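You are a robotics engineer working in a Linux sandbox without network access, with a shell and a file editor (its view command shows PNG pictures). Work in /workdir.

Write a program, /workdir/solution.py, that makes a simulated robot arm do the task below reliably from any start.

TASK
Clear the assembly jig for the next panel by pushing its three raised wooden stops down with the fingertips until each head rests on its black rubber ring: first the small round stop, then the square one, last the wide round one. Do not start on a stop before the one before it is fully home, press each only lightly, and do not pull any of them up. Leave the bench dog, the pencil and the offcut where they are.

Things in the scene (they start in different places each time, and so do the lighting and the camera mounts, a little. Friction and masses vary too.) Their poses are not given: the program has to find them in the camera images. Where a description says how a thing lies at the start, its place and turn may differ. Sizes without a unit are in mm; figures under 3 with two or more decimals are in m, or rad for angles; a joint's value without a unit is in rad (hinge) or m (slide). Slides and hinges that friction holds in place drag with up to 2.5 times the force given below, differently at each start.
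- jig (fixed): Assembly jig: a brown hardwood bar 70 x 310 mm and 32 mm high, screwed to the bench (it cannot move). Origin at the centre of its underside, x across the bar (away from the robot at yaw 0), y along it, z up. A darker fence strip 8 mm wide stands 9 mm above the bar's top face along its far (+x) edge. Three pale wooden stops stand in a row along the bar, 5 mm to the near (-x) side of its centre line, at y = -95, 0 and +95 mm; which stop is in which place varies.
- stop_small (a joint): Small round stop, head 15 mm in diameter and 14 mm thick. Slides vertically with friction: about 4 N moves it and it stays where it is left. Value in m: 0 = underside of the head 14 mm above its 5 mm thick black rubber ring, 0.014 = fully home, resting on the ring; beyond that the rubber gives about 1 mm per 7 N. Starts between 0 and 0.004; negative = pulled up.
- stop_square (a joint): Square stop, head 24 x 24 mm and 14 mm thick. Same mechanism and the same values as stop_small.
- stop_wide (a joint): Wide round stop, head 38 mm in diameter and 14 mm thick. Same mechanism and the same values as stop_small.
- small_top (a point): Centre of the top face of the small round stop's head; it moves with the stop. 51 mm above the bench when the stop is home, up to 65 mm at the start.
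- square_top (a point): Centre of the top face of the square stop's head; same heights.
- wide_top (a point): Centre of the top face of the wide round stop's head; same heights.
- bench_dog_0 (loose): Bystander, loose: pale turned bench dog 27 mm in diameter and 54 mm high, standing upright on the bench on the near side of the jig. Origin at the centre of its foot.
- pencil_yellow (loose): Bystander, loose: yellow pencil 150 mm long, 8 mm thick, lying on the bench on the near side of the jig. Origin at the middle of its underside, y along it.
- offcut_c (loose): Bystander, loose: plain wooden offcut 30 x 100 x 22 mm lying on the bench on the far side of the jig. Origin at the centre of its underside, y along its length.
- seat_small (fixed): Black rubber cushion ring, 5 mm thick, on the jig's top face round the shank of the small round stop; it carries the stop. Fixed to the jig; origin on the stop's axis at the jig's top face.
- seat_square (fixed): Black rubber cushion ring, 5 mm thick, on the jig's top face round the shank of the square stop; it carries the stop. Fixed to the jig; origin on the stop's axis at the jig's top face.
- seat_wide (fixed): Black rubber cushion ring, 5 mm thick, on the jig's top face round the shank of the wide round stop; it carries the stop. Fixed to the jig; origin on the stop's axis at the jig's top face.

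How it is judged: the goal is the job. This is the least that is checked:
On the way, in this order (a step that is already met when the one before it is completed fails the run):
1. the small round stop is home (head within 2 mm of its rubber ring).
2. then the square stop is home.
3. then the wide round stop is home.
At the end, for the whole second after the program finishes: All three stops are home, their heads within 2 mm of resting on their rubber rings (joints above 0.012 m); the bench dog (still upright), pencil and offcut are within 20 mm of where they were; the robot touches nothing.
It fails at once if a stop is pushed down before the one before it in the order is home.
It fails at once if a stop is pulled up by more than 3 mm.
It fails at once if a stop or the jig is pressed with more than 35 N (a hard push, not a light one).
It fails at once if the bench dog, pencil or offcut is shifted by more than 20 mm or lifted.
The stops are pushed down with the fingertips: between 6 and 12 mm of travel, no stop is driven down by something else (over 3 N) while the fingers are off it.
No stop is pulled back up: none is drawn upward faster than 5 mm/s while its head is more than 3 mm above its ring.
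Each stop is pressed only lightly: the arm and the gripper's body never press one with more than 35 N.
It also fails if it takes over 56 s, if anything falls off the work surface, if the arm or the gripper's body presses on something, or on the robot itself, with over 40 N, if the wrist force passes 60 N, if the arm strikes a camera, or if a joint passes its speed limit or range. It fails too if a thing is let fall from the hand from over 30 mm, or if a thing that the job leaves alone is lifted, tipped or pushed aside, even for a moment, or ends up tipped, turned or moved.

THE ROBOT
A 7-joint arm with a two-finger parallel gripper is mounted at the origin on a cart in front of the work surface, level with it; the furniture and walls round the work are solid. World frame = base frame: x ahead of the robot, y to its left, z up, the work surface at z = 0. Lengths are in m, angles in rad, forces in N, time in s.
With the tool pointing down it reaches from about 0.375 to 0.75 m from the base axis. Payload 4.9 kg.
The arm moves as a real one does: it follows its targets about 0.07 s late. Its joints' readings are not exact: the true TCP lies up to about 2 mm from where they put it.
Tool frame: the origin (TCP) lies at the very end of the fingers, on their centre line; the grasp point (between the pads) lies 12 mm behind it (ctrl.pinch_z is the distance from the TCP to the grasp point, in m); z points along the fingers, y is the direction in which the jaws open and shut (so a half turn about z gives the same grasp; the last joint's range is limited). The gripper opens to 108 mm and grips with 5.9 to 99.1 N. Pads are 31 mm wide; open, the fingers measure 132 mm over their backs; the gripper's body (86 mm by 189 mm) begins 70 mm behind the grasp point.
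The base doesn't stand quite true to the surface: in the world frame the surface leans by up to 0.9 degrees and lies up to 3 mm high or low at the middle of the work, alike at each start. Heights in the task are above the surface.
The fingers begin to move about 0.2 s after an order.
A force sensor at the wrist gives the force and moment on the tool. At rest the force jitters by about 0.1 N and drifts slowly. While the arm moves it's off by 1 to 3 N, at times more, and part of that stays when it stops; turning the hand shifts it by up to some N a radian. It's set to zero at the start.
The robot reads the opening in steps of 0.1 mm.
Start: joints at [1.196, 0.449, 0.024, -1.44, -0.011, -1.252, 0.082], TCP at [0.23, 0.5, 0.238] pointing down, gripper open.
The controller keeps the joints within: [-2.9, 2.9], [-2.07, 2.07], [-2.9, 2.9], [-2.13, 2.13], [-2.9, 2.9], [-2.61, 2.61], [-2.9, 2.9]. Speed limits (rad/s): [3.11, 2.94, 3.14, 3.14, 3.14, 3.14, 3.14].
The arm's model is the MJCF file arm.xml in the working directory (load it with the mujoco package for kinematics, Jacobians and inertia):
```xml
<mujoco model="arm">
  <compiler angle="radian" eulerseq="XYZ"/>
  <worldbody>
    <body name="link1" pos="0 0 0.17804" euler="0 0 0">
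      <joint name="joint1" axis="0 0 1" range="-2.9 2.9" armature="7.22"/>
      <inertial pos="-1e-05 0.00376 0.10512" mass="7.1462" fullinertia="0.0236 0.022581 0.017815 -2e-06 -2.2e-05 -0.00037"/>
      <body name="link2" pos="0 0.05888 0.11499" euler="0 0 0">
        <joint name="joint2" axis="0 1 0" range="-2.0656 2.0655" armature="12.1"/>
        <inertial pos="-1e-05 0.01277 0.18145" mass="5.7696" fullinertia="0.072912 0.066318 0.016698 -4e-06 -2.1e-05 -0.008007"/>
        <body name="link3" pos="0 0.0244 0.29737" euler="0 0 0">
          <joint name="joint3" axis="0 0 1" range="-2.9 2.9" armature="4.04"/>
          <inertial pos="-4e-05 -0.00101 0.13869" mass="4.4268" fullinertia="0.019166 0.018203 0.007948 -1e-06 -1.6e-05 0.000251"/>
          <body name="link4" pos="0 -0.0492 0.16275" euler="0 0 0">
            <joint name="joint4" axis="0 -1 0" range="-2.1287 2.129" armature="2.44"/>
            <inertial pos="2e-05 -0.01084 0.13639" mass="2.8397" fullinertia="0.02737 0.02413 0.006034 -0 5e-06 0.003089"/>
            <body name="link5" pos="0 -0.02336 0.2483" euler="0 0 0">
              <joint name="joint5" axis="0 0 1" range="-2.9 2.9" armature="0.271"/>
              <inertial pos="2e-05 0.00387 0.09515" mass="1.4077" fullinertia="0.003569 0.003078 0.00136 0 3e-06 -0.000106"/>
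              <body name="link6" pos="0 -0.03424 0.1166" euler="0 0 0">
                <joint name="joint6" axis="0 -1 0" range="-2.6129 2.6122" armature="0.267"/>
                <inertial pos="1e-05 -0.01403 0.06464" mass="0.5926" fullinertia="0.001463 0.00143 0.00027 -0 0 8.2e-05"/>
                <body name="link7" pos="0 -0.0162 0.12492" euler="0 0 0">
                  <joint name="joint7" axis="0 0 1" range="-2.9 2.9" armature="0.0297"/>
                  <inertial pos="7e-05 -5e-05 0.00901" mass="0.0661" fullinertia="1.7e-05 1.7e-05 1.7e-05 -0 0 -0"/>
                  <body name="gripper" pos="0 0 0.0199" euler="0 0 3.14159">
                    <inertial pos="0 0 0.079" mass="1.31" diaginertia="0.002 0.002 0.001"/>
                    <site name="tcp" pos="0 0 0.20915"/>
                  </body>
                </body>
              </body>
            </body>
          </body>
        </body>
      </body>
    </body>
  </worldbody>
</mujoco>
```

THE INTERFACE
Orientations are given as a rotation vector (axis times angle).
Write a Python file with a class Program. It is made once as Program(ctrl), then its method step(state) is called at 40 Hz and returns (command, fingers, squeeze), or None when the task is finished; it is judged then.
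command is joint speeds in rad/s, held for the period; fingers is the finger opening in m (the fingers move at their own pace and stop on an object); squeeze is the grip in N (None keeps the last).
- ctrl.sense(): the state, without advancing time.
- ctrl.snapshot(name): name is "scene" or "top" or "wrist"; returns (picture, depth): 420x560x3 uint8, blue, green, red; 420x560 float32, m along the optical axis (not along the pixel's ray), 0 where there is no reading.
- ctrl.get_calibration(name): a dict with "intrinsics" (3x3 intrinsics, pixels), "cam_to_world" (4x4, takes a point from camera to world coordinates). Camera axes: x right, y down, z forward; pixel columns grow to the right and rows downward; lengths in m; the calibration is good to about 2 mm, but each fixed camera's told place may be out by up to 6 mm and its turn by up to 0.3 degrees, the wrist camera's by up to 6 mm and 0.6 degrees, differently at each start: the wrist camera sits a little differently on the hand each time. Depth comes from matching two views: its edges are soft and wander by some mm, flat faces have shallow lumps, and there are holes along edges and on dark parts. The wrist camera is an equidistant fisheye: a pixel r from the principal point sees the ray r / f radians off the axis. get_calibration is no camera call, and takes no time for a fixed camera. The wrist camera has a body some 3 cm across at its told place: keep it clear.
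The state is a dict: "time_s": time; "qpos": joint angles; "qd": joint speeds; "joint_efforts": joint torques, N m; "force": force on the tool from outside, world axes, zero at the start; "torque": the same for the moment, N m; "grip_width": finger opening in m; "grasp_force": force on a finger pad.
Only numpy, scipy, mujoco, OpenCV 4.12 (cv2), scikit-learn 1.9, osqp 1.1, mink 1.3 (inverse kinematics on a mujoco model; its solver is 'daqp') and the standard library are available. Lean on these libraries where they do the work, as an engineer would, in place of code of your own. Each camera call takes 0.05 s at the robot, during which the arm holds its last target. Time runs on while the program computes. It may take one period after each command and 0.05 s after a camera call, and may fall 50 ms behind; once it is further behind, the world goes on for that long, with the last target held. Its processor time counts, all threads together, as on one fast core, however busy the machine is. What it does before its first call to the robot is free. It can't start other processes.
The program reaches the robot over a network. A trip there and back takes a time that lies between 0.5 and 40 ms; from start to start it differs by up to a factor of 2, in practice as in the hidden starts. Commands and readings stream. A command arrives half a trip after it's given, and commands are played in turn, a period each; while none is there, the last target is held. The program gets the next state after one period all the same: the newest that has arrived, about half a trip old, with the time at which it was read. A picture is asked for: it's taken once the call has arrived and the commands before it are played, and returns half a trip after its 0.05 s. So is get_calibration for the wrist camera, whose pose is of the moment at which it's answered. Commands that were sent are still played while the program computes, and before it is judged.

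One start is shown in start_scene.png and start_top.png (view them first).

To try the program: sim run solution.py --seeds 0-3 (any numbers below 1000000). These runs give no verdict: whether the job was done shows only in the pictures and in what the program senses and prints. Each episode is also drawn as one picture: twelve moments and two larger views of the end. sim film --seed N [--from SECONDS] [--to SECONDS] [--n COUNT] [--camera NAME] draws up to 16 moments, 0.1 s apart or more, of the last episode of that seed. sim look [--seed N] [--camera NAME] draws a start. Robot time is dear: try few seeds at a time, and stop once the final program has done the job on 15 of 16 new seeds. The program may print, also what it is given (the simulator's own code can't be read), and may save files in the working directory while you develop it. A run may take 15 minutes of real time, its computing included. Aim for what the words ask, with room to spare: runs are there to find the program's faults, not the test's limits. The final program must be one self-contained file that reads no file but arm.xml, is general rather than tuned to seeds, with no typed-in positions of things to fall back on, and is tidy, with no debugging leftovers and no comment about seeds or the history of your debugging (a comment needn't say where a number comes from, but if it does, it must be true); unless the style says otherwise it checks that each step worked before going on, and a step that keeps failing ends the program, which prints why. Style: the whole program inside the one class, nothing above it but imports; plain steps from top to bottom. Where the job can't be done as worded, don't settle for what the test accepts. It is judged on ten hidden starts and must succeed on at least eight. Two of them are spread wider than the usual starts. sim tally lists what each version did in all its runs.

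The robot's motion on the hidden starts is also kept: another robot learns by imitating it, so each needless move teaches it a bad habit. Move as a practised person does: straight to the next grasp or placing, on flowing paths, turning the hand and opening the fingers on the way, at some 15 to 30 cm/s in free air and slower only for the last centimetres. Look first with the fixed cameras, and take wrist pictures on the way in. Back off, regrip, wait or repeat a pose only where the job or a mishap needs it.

View /workdir/start_scene.png

View /workdir/start_top.png

```bash
cd /workdir; ls -la; sim --help; cat arm.xml | head -5; nproc; python -V
```

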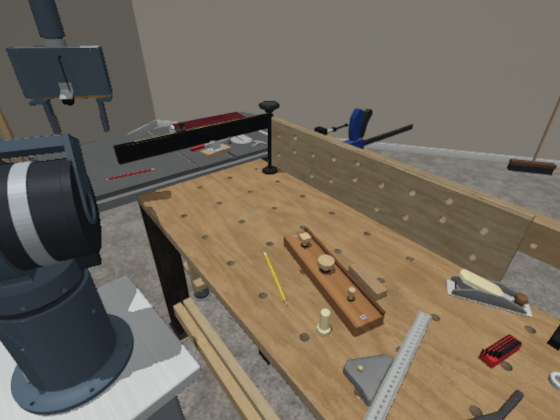

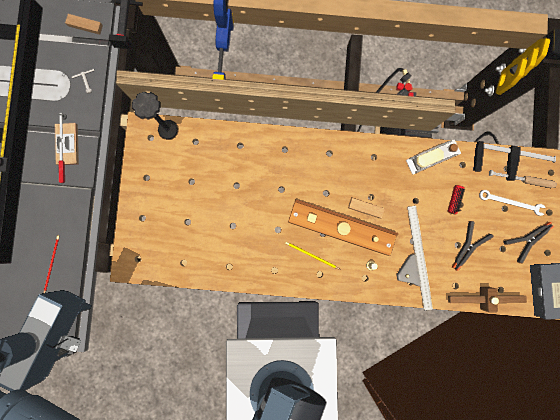

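```text
total 720
drwxr-xr-x  3 agent agent   4096 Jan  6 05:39 .
drwxr-xr-x 23 root  root    4096 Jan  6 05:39 ..
-rw-r--r--  1 agent agent   2417 Jan  1  1970 arm.xml
drwxr-xr-x  2 agent agent   4096 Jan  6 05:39 pics
-rw-r--r--  1 agent agent 280108 Jan  1  1970 start_scene.png
-rw-r--r--  1 agent agent 438057 Jan  1  1970 start_top.png
usage: sim [-h] {run,look,film,tally} ...

positional arguments:
  {run,look,film,tally}

options:
  -h, --help            show this help message and exit
<mujoco model="arm">
  <compiler angle="radian" eulerseq="XYZ"/>
  <worldbody>
    <body name="link1" pos="0 0 0.17804" euler="0 0 0">
      <joint name="joint1" axis="0 0 1" range="-2.9 2.9" armature="7.22"/>
4
Python 3.13.15
```

```bash
cd /workdir; for c in run look film tally; do sim $c --help; done; ls pics; sim tally
```

```text
usage: sim run [-h] [--seeds SEEDS] [--film] program

positional arguments:
  program

options:
  -h, --help     show this help message and exit
  --seeds SEEDS
  --film
usage: sim look [-h] [--seed SEED] [--camera CAMERA]

options:
  -h, --help       show this help message and exit
  --seed SEED
  --camera CAMERA
usage: sim film [-h] [--seed SEED] [--from START] [--to STOP] [--n N]
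                [--camera CAMERA]

options:
  -h, --help       show this help message and exit
  --seed SEED
  --from START
  --to STOP
  --n N
  --camera CAMERA
usage: sim tally [-h] [program]

positional arguments:
  program

options:
  -h, --help  show this help message and exit
no runs yet
```

```bash
cd /workdir; mkdir -p data; cat > grab.py <<'E'
import numpy as np, pickle, time, os
class Program:
    def __init__(s, ctrl):
        d={}
        for n in ("top","scene","wrist"):
            d[n]=ctrl.snapshot(n)+(ctrl.get_calibration(n),)
        d['state']=ctrl.sense()
        k=len([f for f in os.listdir('/workdir/data') if f.startswith('g')])
        pickle.dump(d,open(f'/workdir/data/g{k}.pkl','wb'))
        print(k,d['state'],[ (n,d[n][2]) for n in ("top","scene","wrist")] if k==0 else '', [a for a in dir(ctrl) if a[0]!='_'], ctrl.pinch_z)
    def step(s,state): return None
E
sim run grab.py --seeds 0-0; ls data pics; sim look --seed 1; sim look --seed 2 --camera top
```

```text
seed 0: ran (1.45 s)
  peaks (forces smoothed over 0.04 s; joint_speed as a share of its limit): {'wrist_N': 0.03, 'joint_speed': 0.0}
  printed:
    0 {'time_s': 0.15, 'qpos': array([ 1.1962115 ,  0.44924702,  0.0243654 , -1.44057375, -0.01103309,
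           -1.25235877,  0.08159261]), 'qd': array([-5.87096788e-04, -4.03376346e-04, -9.16746813e-04, -5.65792649e-05,
            1.07350226e-04, -3.73569858e-05, -5.78481496e-04]), 'joint_efforts': array([ 6.57940988e-01, -4.42397636e+01, -1.82241317e+00,  1.47900974e+01,
           -8.08843487e-01, -2.13252957e-02, -1.03214899e-02]), 'force': array([ 0.00141063,  0.06857132, -0.0690831 ]), 'torque': array([-0.0127908 , -0.00686685,  0.00469576]), 'grasp_force': 0.0, 'grip_width': 0.107569} [('top', {'intrinsics': array([[473.43493017,   0.        , 278.32620133],
           [  0.        , 473.43493017, 211.38735684],
           [  0.        ,   0.        ,   1.        ]]), 'cam_to_world': array([[ 2.66699257e-03, -9.95188337e-01,  9.79441729e-02,
             4.11533620e-01],
           [-9.99996383e-01, -2.61997458e-03,  6.08660720e-04,
             3.78595313e-02],
           [-3.49120806e-04, -9.79454419e-02, -9.95191725e-01,
             1.38452386e+00],
           [ 0.00000000e+00,  0.00000000e+00,  0.00000000e+00,
             1.00000000e+00]])}), ('scene', {'intrinsics': array([[316.34221815,   0.        , 281.11105037],
           [  0.        , 316.34221815, 210.18082418],
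           [  0.        ,   0.        ,   1.        ]]), 'cam_to_world': array([[ 0.69559125, -0.39978464,  0.59692969,  0.01719955],
           [-0.71819005, -0.36512148,  0.59235914, -0.48592928],
           [-0.01886423, -0.8407488 , -0.54109666,  0.52156687],
           [ 0.        ,  0.        ,  0.        ,  1.        ]])}), ('wrist', {'intrinsics': array([[325.1922621 ,   0.        , 281.66661961],
           [  0.        , 325.1922621 , 210.41087581],
           [  0.        ,   0.        ,   1.        ]]), 'cam_to_world': array([[ 9.09200742e-01, -4.03366037e-01, -1.03198116e-01,
             2.71030143e-01],
           [-4.16357392e-01, -8.80394117e-01, -2.27052243e-01,
             5.64457462e-01],
           [ 7.30149361e-04,  2.49403367e-01, -9.68399415e-01,
             4.27682946e-01],
           [ 0.00000000e+00,  0.00000000e+00,  0.00000000e+00,
             1.00000000e+00]])})] ['IKError', 'get_calibration', 'pinch_z', 'sense', 'snapshot'] 0.0115
1 run
data:
g0.pkl

pics:
picture: /workdir/pics/look_1.png
picture: /workdir/pics/look_2.png
```

```bash
cd /workdir; sim run grab.py --seeds 1-11 | grep -E "^seed"; ls data pics; cat > vis.py <<'E'
import pickle,numpy as np,cv2,glob
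def cloud(d):
    img,dep,c=d;K=c['intrinsics'];T=c['cam_to_world']
    v,u=np.mgrid[:420,:560]
    P=np.stack([(u-K[0,2])/K[0,0]*dep,(v-K[1,2])/K[1,1]*dep,dep],-1)
    return P@T[:3,:3].T+T[:3,3]
if __name__=='__main__':
    ims=[];sc=[]
    for k in range(12):
        d=pickle.load(open(f'data/g{k}.pkl','rb'))
        ims.append(d['top'][0]);sc.append(d['scene'][0])
    cv2.imwrite('pics/tops.png',np.vstack([np.hstack(ims[i:i+3]) for i in range(0,12,3)]))
    cv2.imwrite('pics/scenes.png',np.vstack([np.hstack(sc[i:i+3]) for i in range(0,12,3)]))
E
python vis.py
```

View /workdir/pics/tops.png

View /workdir/pics/scenes.png

```text
seed 1: ran (1.45 s)
seed 2: ran (1.45 s)
seed 3: ran (1.45 s)
seed 4: ran (1.45 s)
seed 5: ran (1.45 s)
seed 6: ran (1.45 s)
seed 7: ran (1.45 s)
seed 8: ran (1.45 s)
seed 9: ran (1.45 s)
seed 10: ran (1.45 s)
seed 11: ran (1.45 s)
data:
g0.pkl
g1.pkl
g10.pkl
g11.pkl
g2.pkl
g3.pkl
g4.pkl
g5.pkl
g6.pkl
g7.pkl
g8.pkl
g9.pkl

pics:
look_1.png
look_2.png
```

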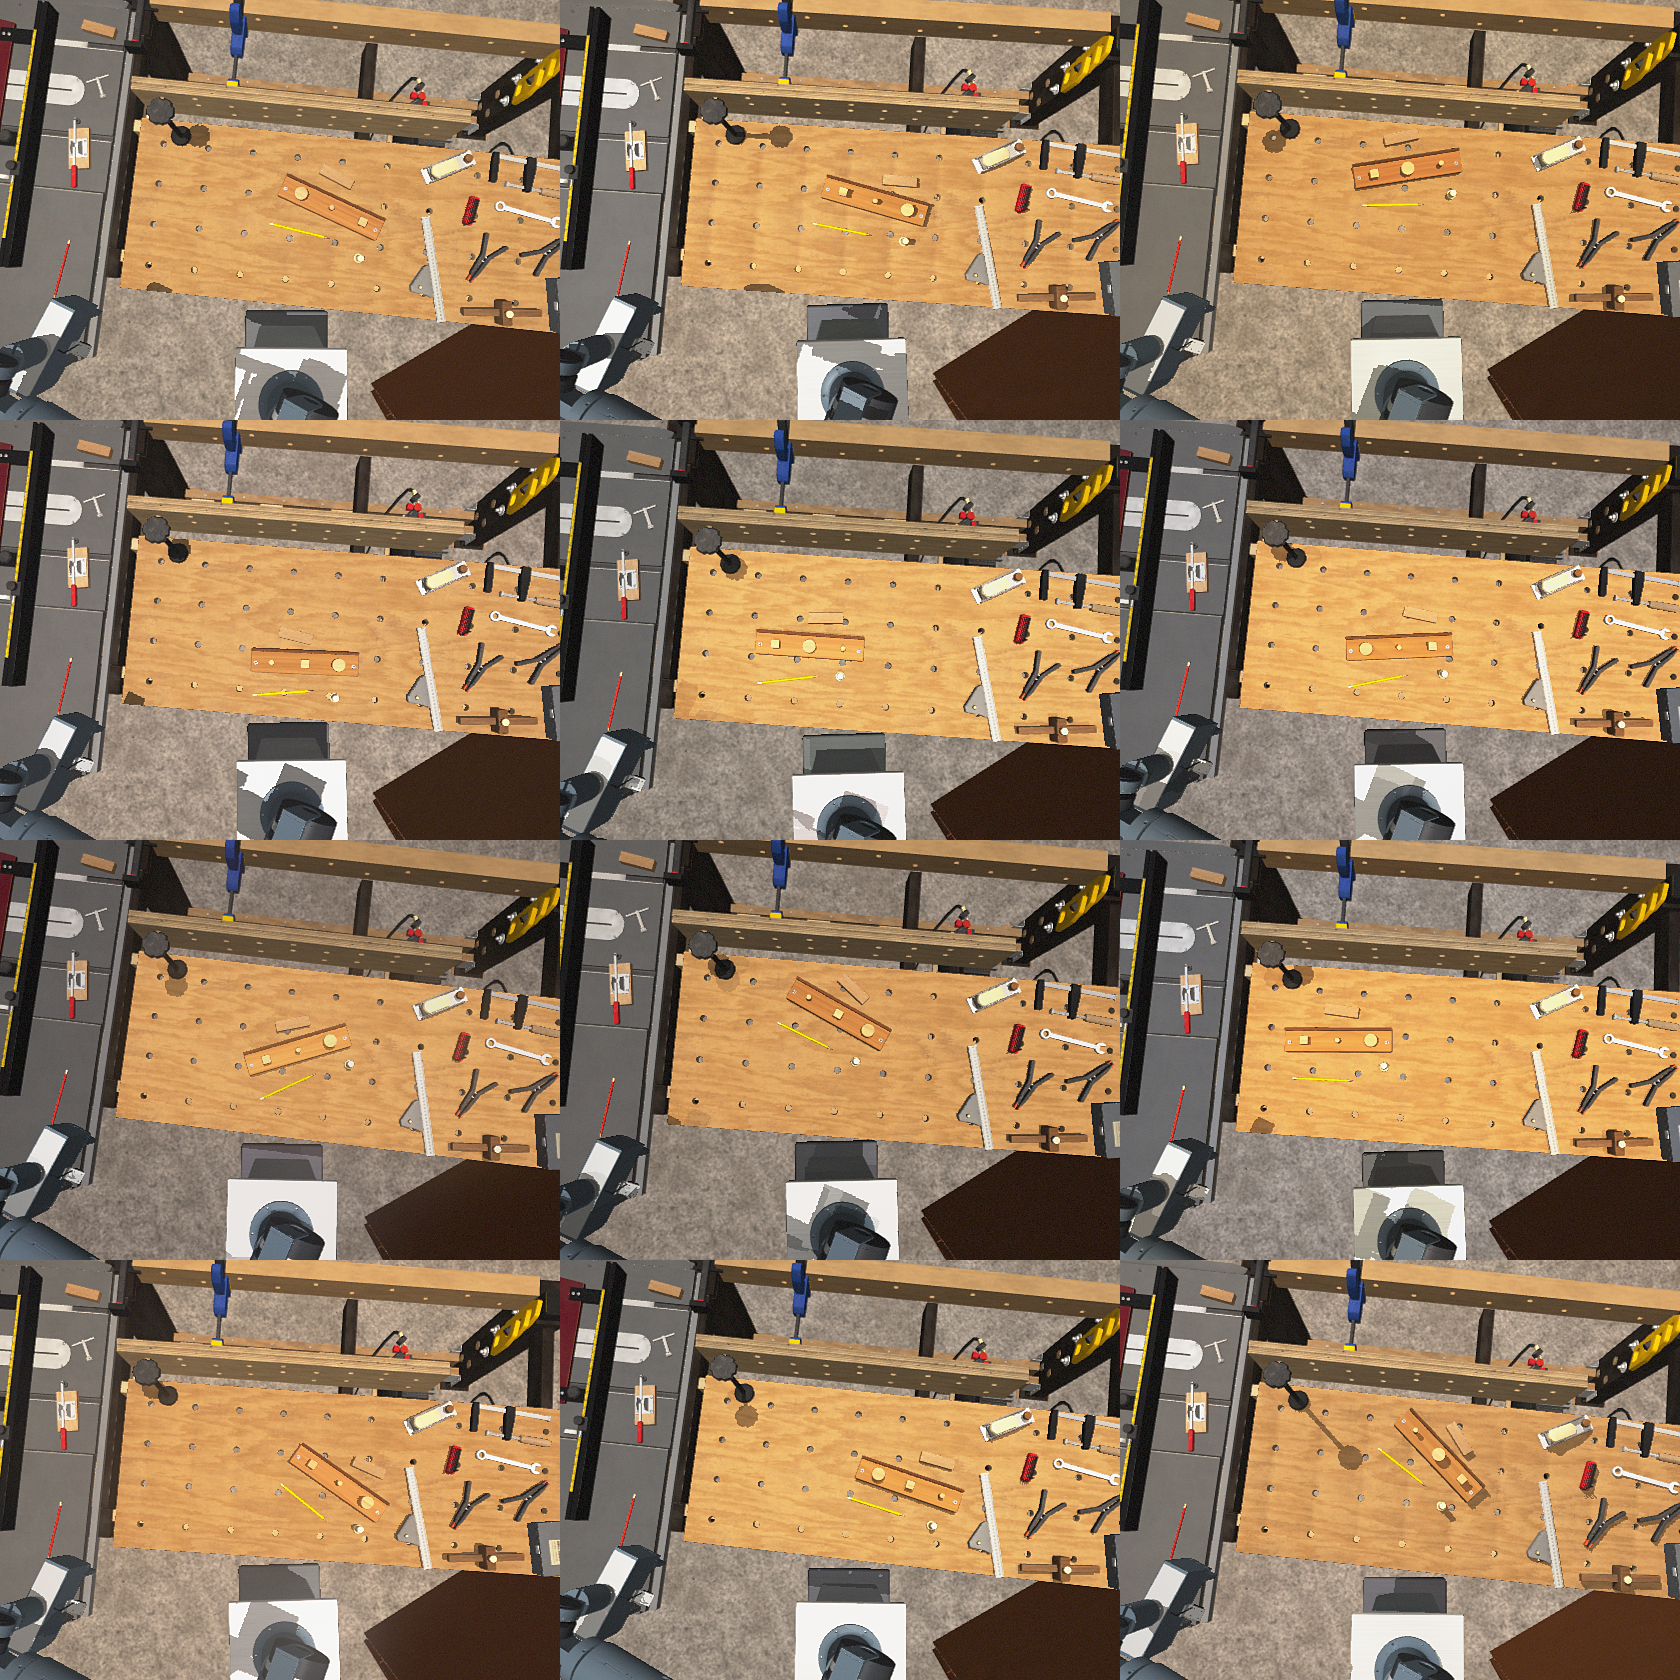

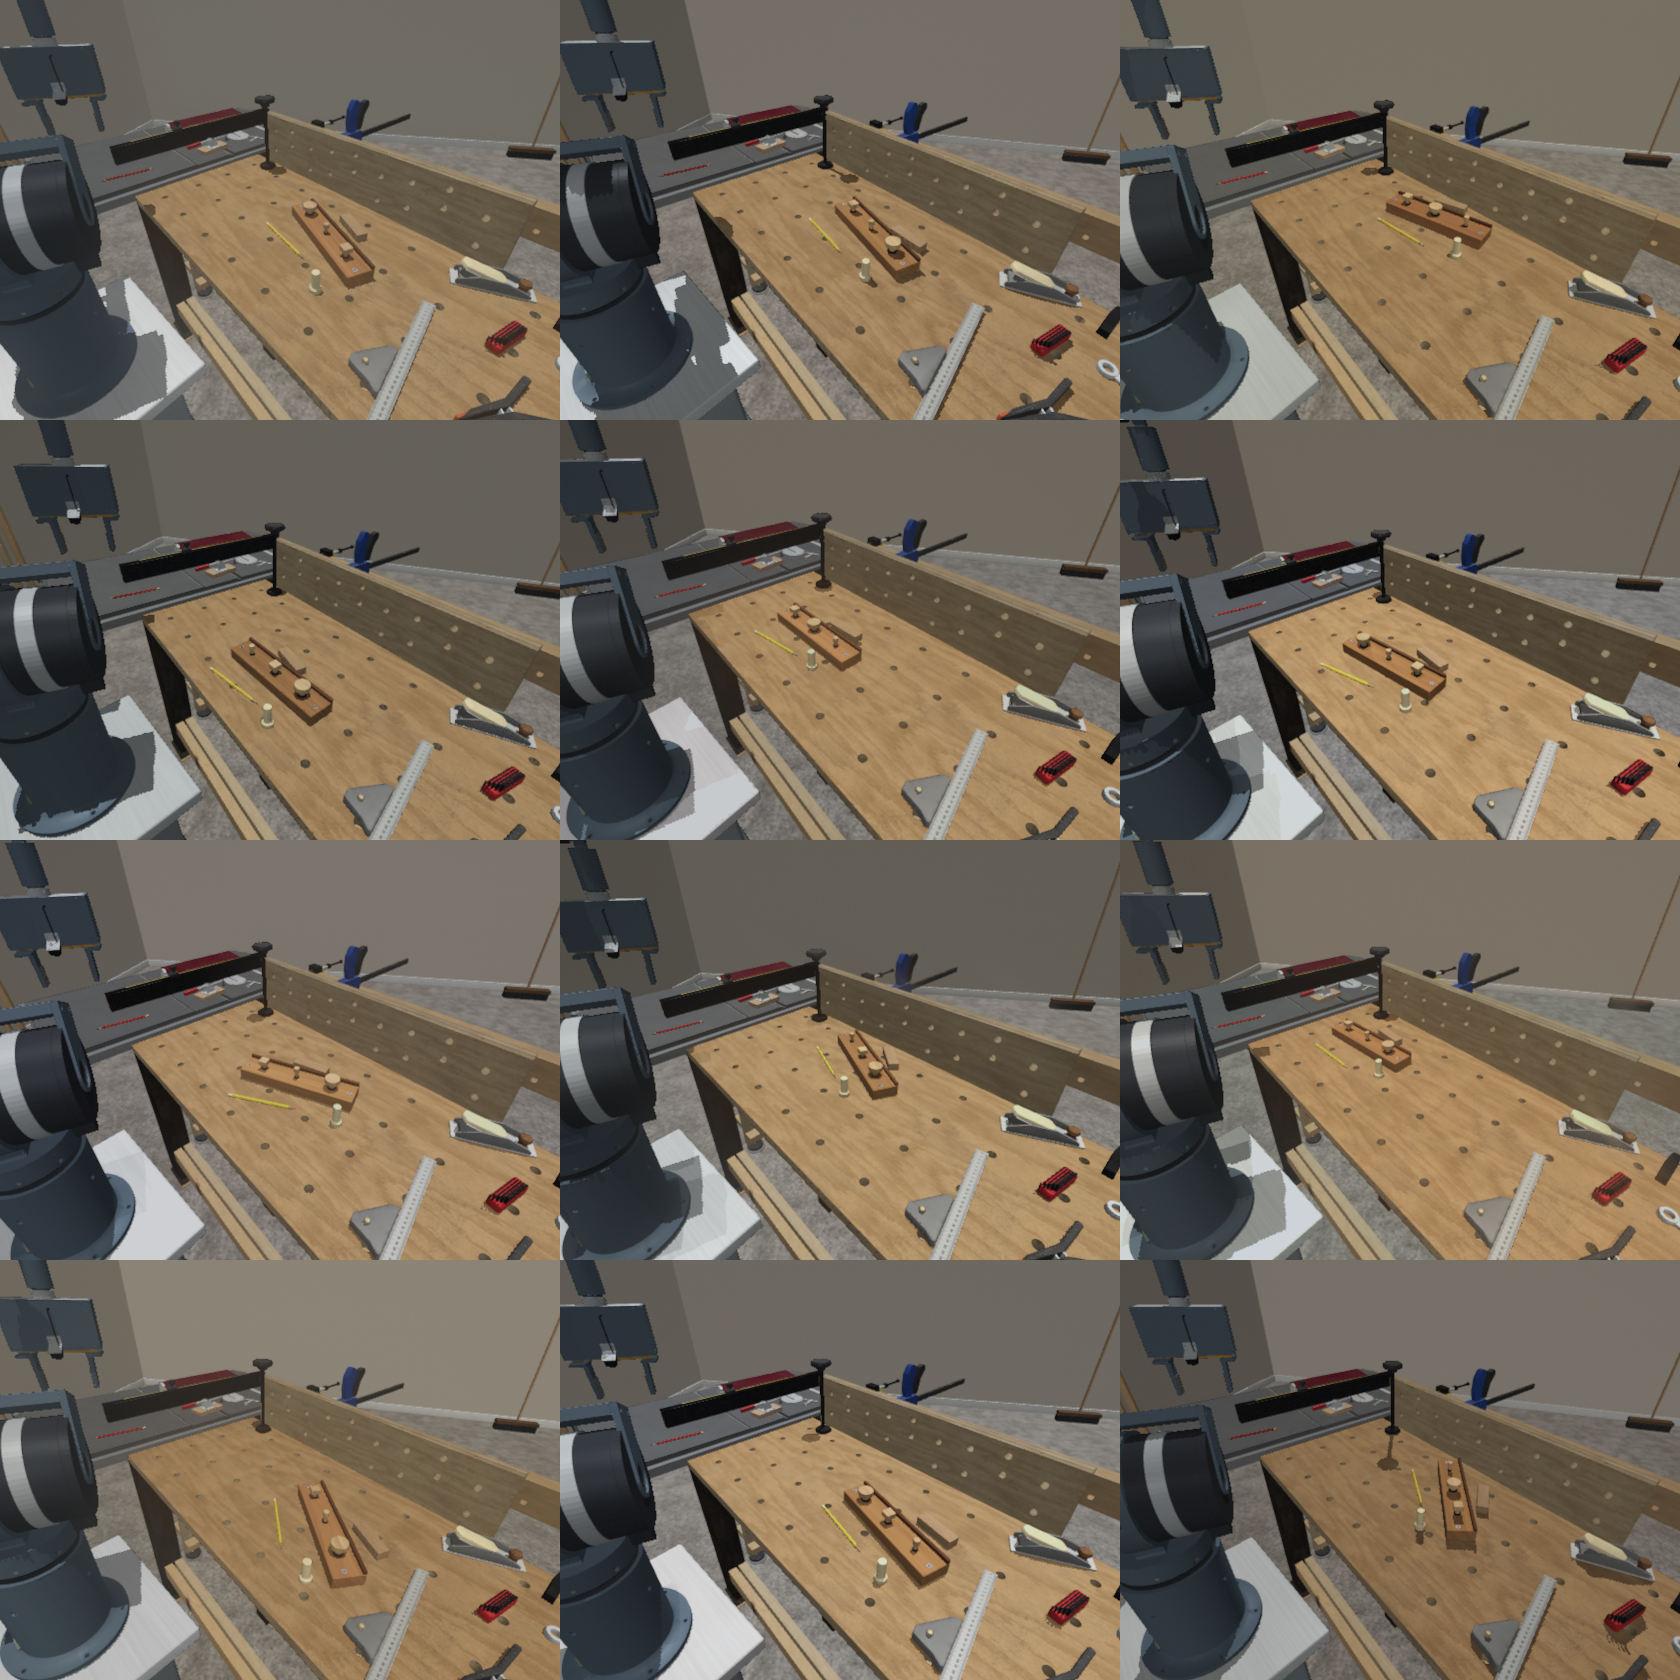

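```bash
cd /workdir; cat > v2.py <<'E'
from vis import *
rows=[]
for k in (0,7,11):
    d=pickle.load(open(f'data/g{k}.pkl','rb'))
    r=[]
    for n in ('top','scene'):
        P=cloud(d[n]);z=P[...,2].copy();z[d[n][1]==0]=-1
        c=cv2.applyColorMap(np.clip((z+.01)/.09*255,0,255).astype(np.uint8),cv2.COLORMAP_TURBO);c[d[n][1]==0]=0
        r.append(c)
    r.append(d['wrist'][0])
    rows.append(np.hstack(r))
cv2.imwrite('pics/a.png',np.vstack(rows))
d=pickle.load(open(f'data/g0.pkl','rb'))
cv2.imwrite('pics/b.png',np.vstack([cv2.resize(x,None,fx=6,fy=6,interpolation=cv2.INTER_NEAREST) for x in (rows[0][160:270,250:410],d['top'][0][160:270,250:410])]))
import mujoco
m=mujoco.MjModel.from_xml_path('arm.xml');D=mujoco.MjData(m)
np.set_printoptions(precision=4,suppress=True)
for k in range(12):
    d=pickle.load(open(f'data/g{k}.pkl','rb'))
    D.qpos[:]=d['state']['qpos'];mujoco.mj_forward(m,D)
    T=np.eye(4);T[:3,:3]=D.site_xmat[0].reshape(3,3);T[:3,3]=D.site_xpos[0]
    X=np.linalg.inv(T)@d['wrist'][2]['cam_to_world']
    if k<2: print(T,X)
    print(X[:3,3],d['top'][2]['cam_to_world'][:3,3],d['scene'][2]['cam_to_world'][:3,3],d['state']['qpos'])
E
python v2.py
```

View /workdir/pics/a.png

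View /workdir/pics/b.png

```text
[[ 0.4176  0.9086 -0.0003  0.2295]
 [ 0.9086 -0.4176 -0.0004  0.4996]
 [-0.0005 -0.0001 -1.      0.2384]
 [ 0.      0.      0.      1.    ]] [[ 0.0013 -0.9685 -0.249   0.0762]
 [ 1.      0.0011  0.0011  0.0106]
 [-0.0008 -0.249   0.9685 -0.1894]
 [ 0.      0.      0.      1.    ]]
[ 0.0762  0.0106 -0.1894] [0.4115 0.0379 1.3845] [ 0.0172 -0.4859  0.5216] [ 1.1962  0.4492  0.0244 -1.4406 -0.011  -1.2524  0.0816]
[[ 0.4176  0.9086 -0.0002  0.2296]
 [ 0.9086 -0.4176 -0.0004  0.4996]
 [-0.0004 -0.     -1.      0.2383]
 [ 0.      0.      0.      1.    ]] [[ 0.0013 -0.9685 -0.249   0.0762]
 [ 1.      0.0011  0.001   0.0106]
 [-0.0007 -0.249   0.9685 -0.1894]
 [ 0.      0.      0.      1.    ]]
[ 0.0762  0.0106 -0.1894] [0.3972 0.0196 1.4087] [ 0.0124 -0.4862  0.5301] [ 1.1962  0.4493  0.0243 -1.4406 -0.0111 -1.2523  0.0816]
[ 0.0762  0.0106 -0.1894] [0.4114 0.0272 1.38  ] [ 0.0333 -0.4676  0.5245] [ 1.1962  0.4493  0.0244 -1.4406 -0.0111 -1.2523  0.0816]
[ 0.0762  0.0106 -0.1894] [0.4125 0.0192 1.4038] [ 0.0219 -0.4746  0.5345] [ 1.1962  0.4493  0.0244 -1.4406 -0.011  -1.2523  0.0816]
[ 0.0762  0.0106 -0.1894] [0.4136 0.0254 1.3766] [ 0.0282 -0.4638  0.5461] [ 1.1962  0.4493  0.0244 -1.4406 -0.0111 -1.2524  0.0816]
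[ 0.0762  0.0106 -0.1894] [0.3876 0.0255 1.4063] [ 0.0241 -0.4583  0.523 ] [ 1.1962  0.4492  0.0243 -1.4406 -0.011  -1.2523  0.0816]
[ 0.0762  0.0106 -0.1894] [0.3954 0.0068 1.4072] [ 0.0345 -0.4581  0.5472] [ 1.1962  0.4493  0.0243 -1.4406 -0.011  -1.2523  0.0816]
[ 0.0762  0.0106 -0.1894] [0.4127 0.0361 1.3768] [ 0.0033 -0.4793  0.5183] [ 1.1962  0.4493  0.0243 -1.4406 -0.0111 -1.2523  0.0816]
[ 0.0762  0.0106 -0.1894] [0.3866 0.032  1.3981] [ 0.002  -0.4665  0.5415] [ 1.1962  0.4493  0.0243 -1.4406 -0.011  -1.2523  0.0816]
[ 0.0762  0.0105 -0.1894] [0.4001 0.0218 1.4102] [ 0.0041 -0.4648  0.5203] [ 1.1962  0.4493  0.0243 -1.4406 -0.011  -1.2523  0.0816]
[ 0.0762  0.0106 -0.1894] [0.3852 0.0207 1.4035] [ 0.0137 -0.4538  0.5222] [ 1.1962  0.4493  0.0244 -1.4406 -0.011  -1.2523  0.0816]
[ 0.0762  0.0106 -0.1894] [0.3889 0.0241 1.3776] [ 0.0042 -0.4622  0.5423] [ 1.1962  0.4493  0.0244 -1.4406 -0.0111 -1.2523  0.0816]
```

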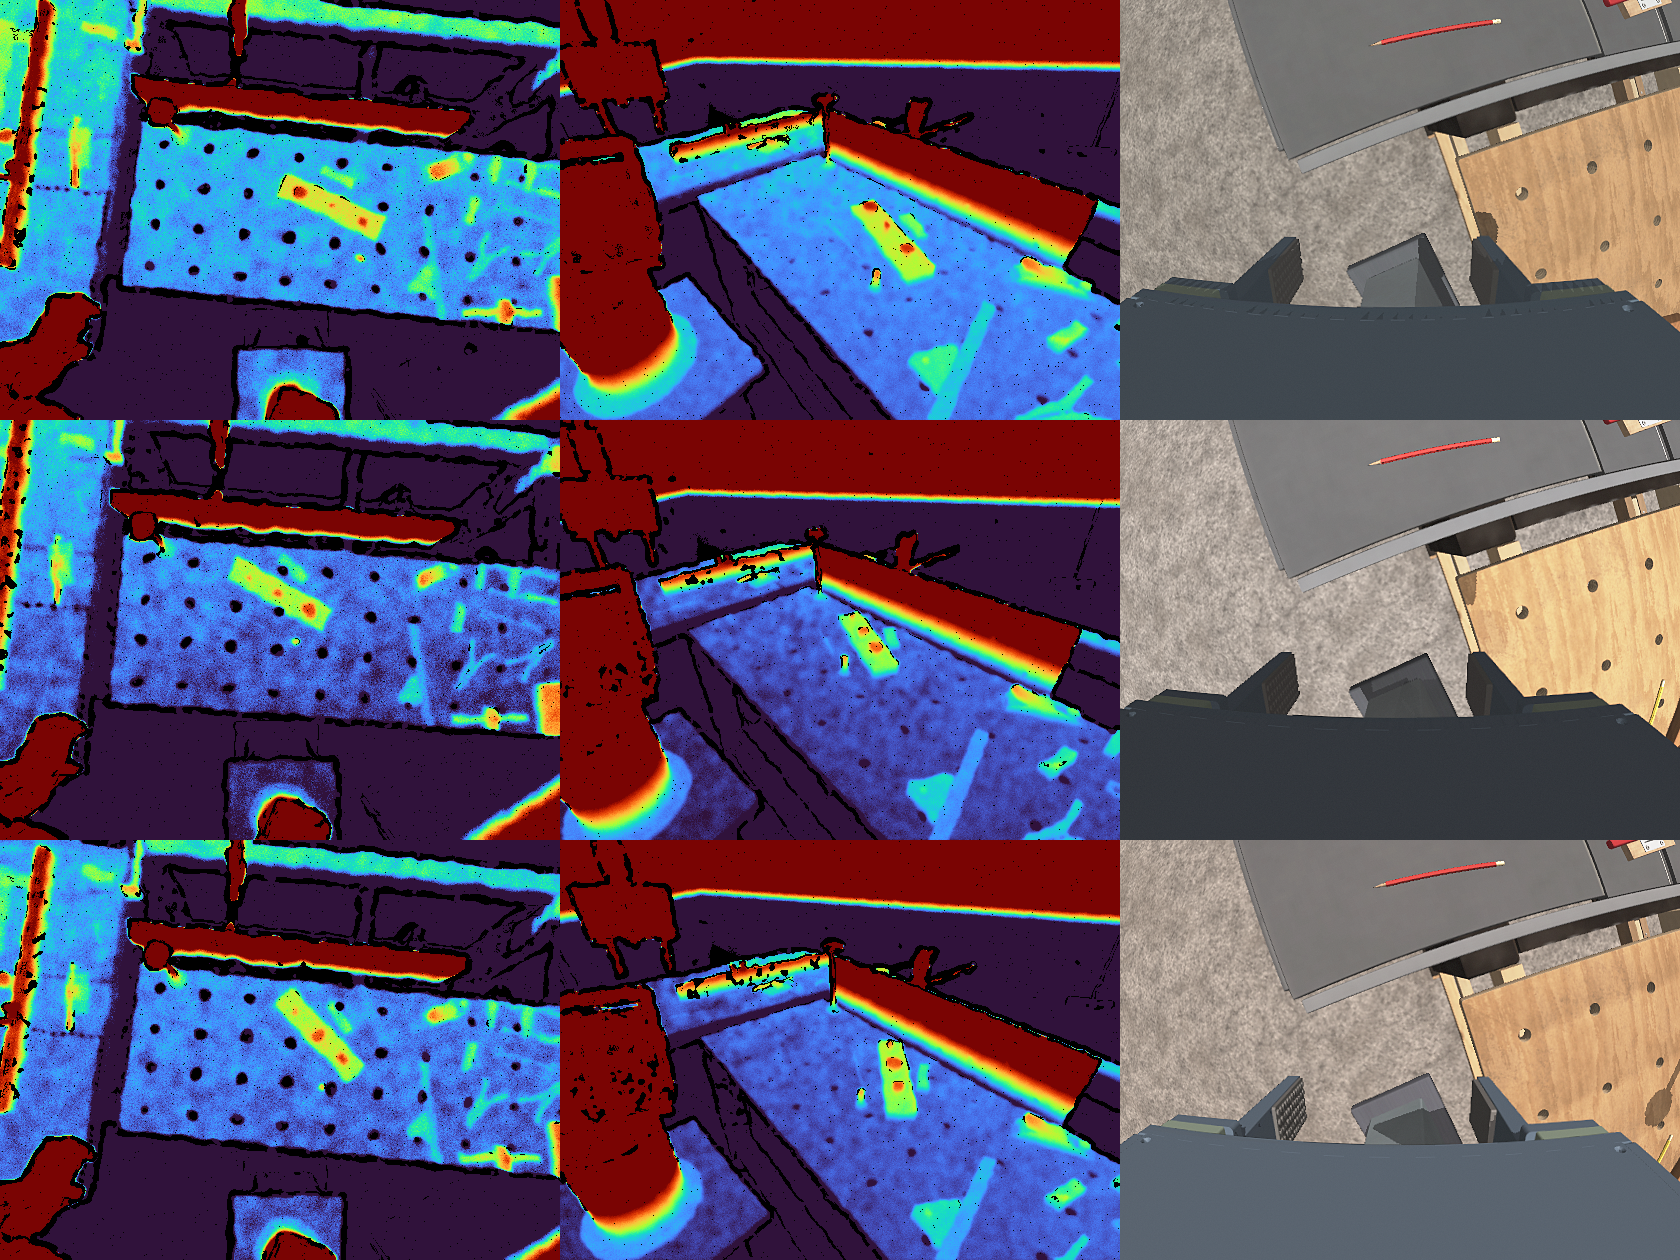

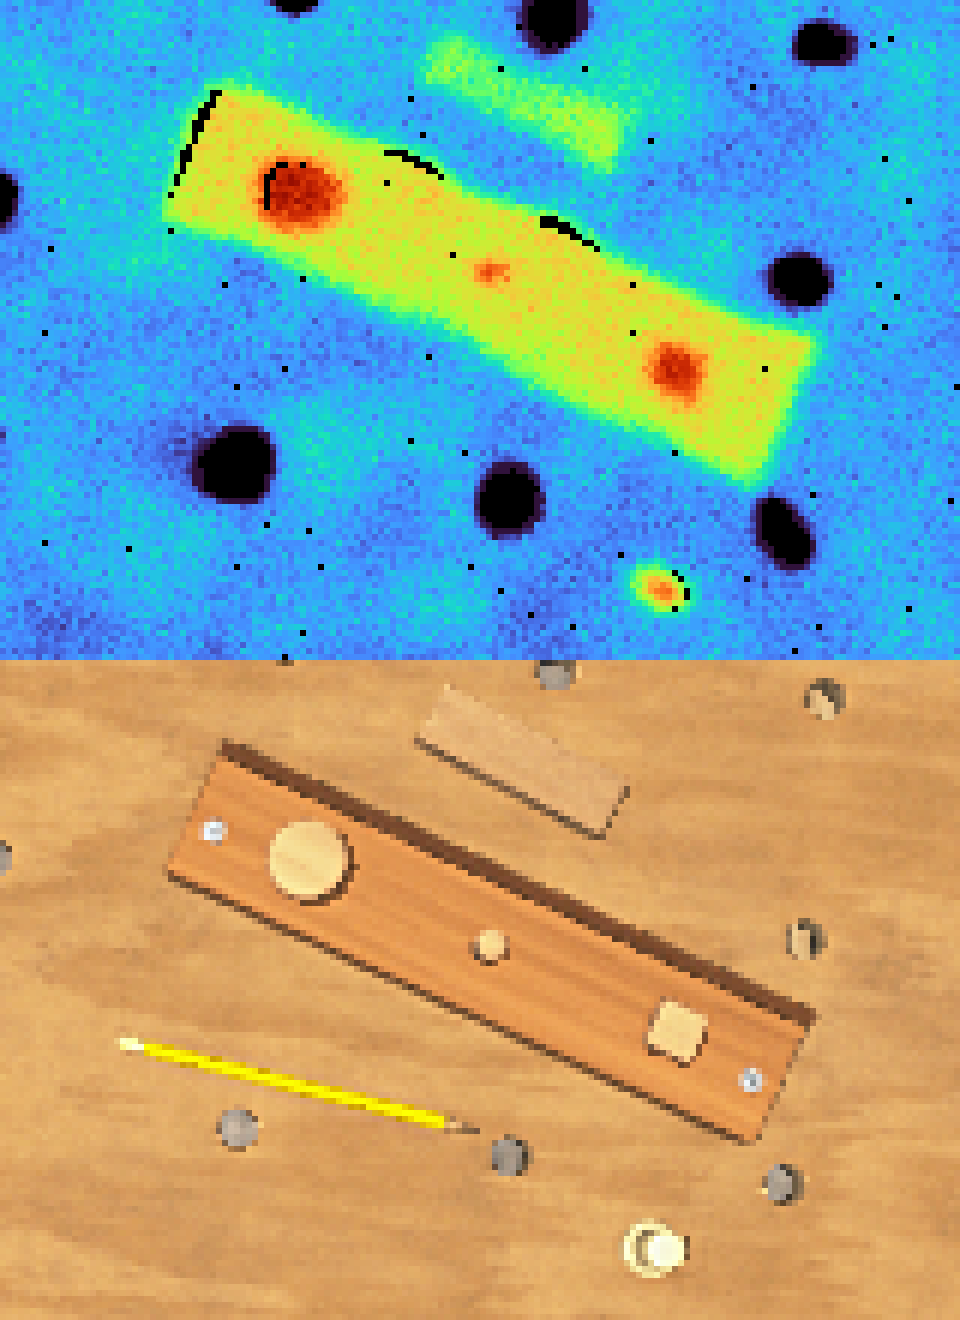

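```bash
cd /workdir; cat > v3.py <<'E'
from vis import *
import time
np.set_printoptions(precision=4,suppress=True)
tiles=[]
for k in range(12):
    d=pickle.load(open(f'data/g{k}.pkl','rb'))
    t0=time.process_time()
    img,dep,c=d['top'];K=c['intrinsics'];T=c['cam_to_world']
    P=cloud(d['top']);r=np.hypot(P[...,0],P[...,1])
    ok=(dep>0)&(P[...,0]>.3)&(r<.8)&(abs(P[...,2])<.03)
    Q=P[ok][::5];A=np.c_[Q[:,:2],np.ones(len(Q))];keep=np.ones(len(Q),bool)
    for tol in (.012,.007,.005,.005):
        pl=np.linalg.lstsq(A[keep],Q[keep,2],rcond=None)[0];keep=abs(A@pl-Q[:,2])<tol
    H=P[...,2]-P[...,:2]@pl[:2]-pl[2];H[dep==0]=np.nan
    def ortho(X,Y,h):
        W=np.stack([X,Y,pl[0]*X+pl[1]*Y+pl[2]+h],-1);C=(W-T[:3,3])@T[:3,:3]
        return (C[...,0]/C[...,2]*K[0,0]+K[0,2]).astype('f'),(C[...,1]/C[...,2]*K[1,1]+K[1,2]).astype('f')
    X,Y=np.mgrid[.2:.9:.004,-.6:.6:.004]
    M=cv2.remap(np.nan_to_num(H).clip(0,.08).astype('f'),*ortho(X,Y,.032),cv2.INTER_LINEAR)
    best=[]
    a,b=np.mgrid[-45:46,-45:46]*.004
    for yaw in np.radians(np.arange(-90,90,3)):
        x=a*np.cos(yaw)+b*np.sin(yaw);y=-a*np.sin(yaw)+b*np.cos(yaw)
        inn=(abs(x)<.035)&(abs(y)<.155);rim=(abs(x)<.052)&(abs(y)<.172)&~inn
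        ker=(inn/inn.sum()-rim/rim.sum()).astype('f')
        S=cv2.filter2D(np.exp(-((M-.036)/.016)**2).astype('f'),-1,ker)
        i=np.unravel_index(S.argmax(),S.shape);best.append((S[i],X[i],Y[i],yaw))
    s,x0,y0,yaw=max(best)
    print(k,pl,np.array([s,x0,y0,np.degrees(yaw)]),time.process_time()-t0)
    x,y=np.mgrid[-.06:.06:.001,-.18:.18:.001]
    u=ortho(x0+x*np.cos(yaw)-y*np.sin(yaw),y0+x*np.sin(yaw)+y*np.cos(yaw),.063)
    I=cv2.remap(img,*u,cv2.INTER_LINEAR);f=I.astype('f')+1
    g=f[...,1]/f[...,2];g2=f[...,0]/f[...,2]
    G=lambda g,a,b:cv2.cvtColor(np.clip((g-a)/(b-a)*255,0,255).astype('u1'),8)
    tiles.append(np.hstack([I,G(g,.55,1),G(g2,.25,.8),G(cv2.remap(np.nan_to_num(H).astype('f'),*u,1),.02,.07)]))
    if k==0:
        for yy in (-.3,-.1,.1,.3):
            m=(abs(P[...,1]-yy)<.02)&(H>.08)&(P[...,0]>.5)&(P[...,0]<1)
            print(yy,np.percentile(P[m][:,0],[2,50,98]),np.percentile(H[m],[50,98]))
        m=(H>.17)&(P[...,0]>.5)&(P[...,0]<.76)&(P[...,1]>.2)&(P[...,1]<.5);print(P[m].min(0),P[m].max(0))
cv2.imwrite('pics/a.png',np.vstack(tiles))
E
python v3.py
```

View /workdir/pics/a.png

```text
0 [0.0137 0.0015 0.0025] [  0.7455   0.56    -0.112  -24.    ] 0.27134074799999996
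-0.3 [0.7736 0.7842 0.8177] [0.1553 0.1693]
-0.1 [0.7961 0.8045 0.8329] [0.1585 0.1697]
0.1 [0.8172 0.8267 0.8593] [0.1548 0.1693]
0.3 [0.7435 0.8387 0.8775] [0.168 0.26 ]
[0.7406 0.2993 0.1918] [0.76   0.3523 0.2753]
1 [ 0.0167  0.0031 -0.0031] [  0.6934   0.56    -0.08   -18.    ] 0.15362561100000005
2 [ 0.0147  0.0049 -0.0012] [ 0.7243  0.636  -0.008   9.    ] 0.15175427099999994
3 [ 0.0125 -0.0032 -0.0091] [ 0.7188  0.436  -0.048  -3.    ] 0.14920284300000008
4 [ 0.0096  0.0014 -0.01  ] [ 0.7157  0.516   0.1    -6.    ] 0.15225241199999995
5 [ 0.0137  0.0014 -0.0107] [0.7147 0.492  0.02   0.    ] 0.14983954200000005
6 [ 0.0173 -0.0006 -0.0053] [ 0.7275  0.532  -0.036  18.    ] 0.14881045299999984
7 [ 0.0202  0.0023 -0.0095] [  0.7194   0.628   -0.004  -30.    ] 0.14659147299999997
8 [ 0.0145  0.0017 -0.0053] [ 0.6985  0.58    0.192  -3.    ] 0.14794003300000003
9 [ 0.0149  0.0067 -0.0055] [  0.7471   0.492   -0.172  -36.    ] 0.1473805130000001
10 [ 0.017   0.0009 -0.0103] [  0.7226   0.504   -0.164  -18.    ] 0.14870712299999989
11 [ 0.0138  0.0011 -0.0034] [  0.7269   0.596   -0.088  -45.    ] 0.15009472199999996
```

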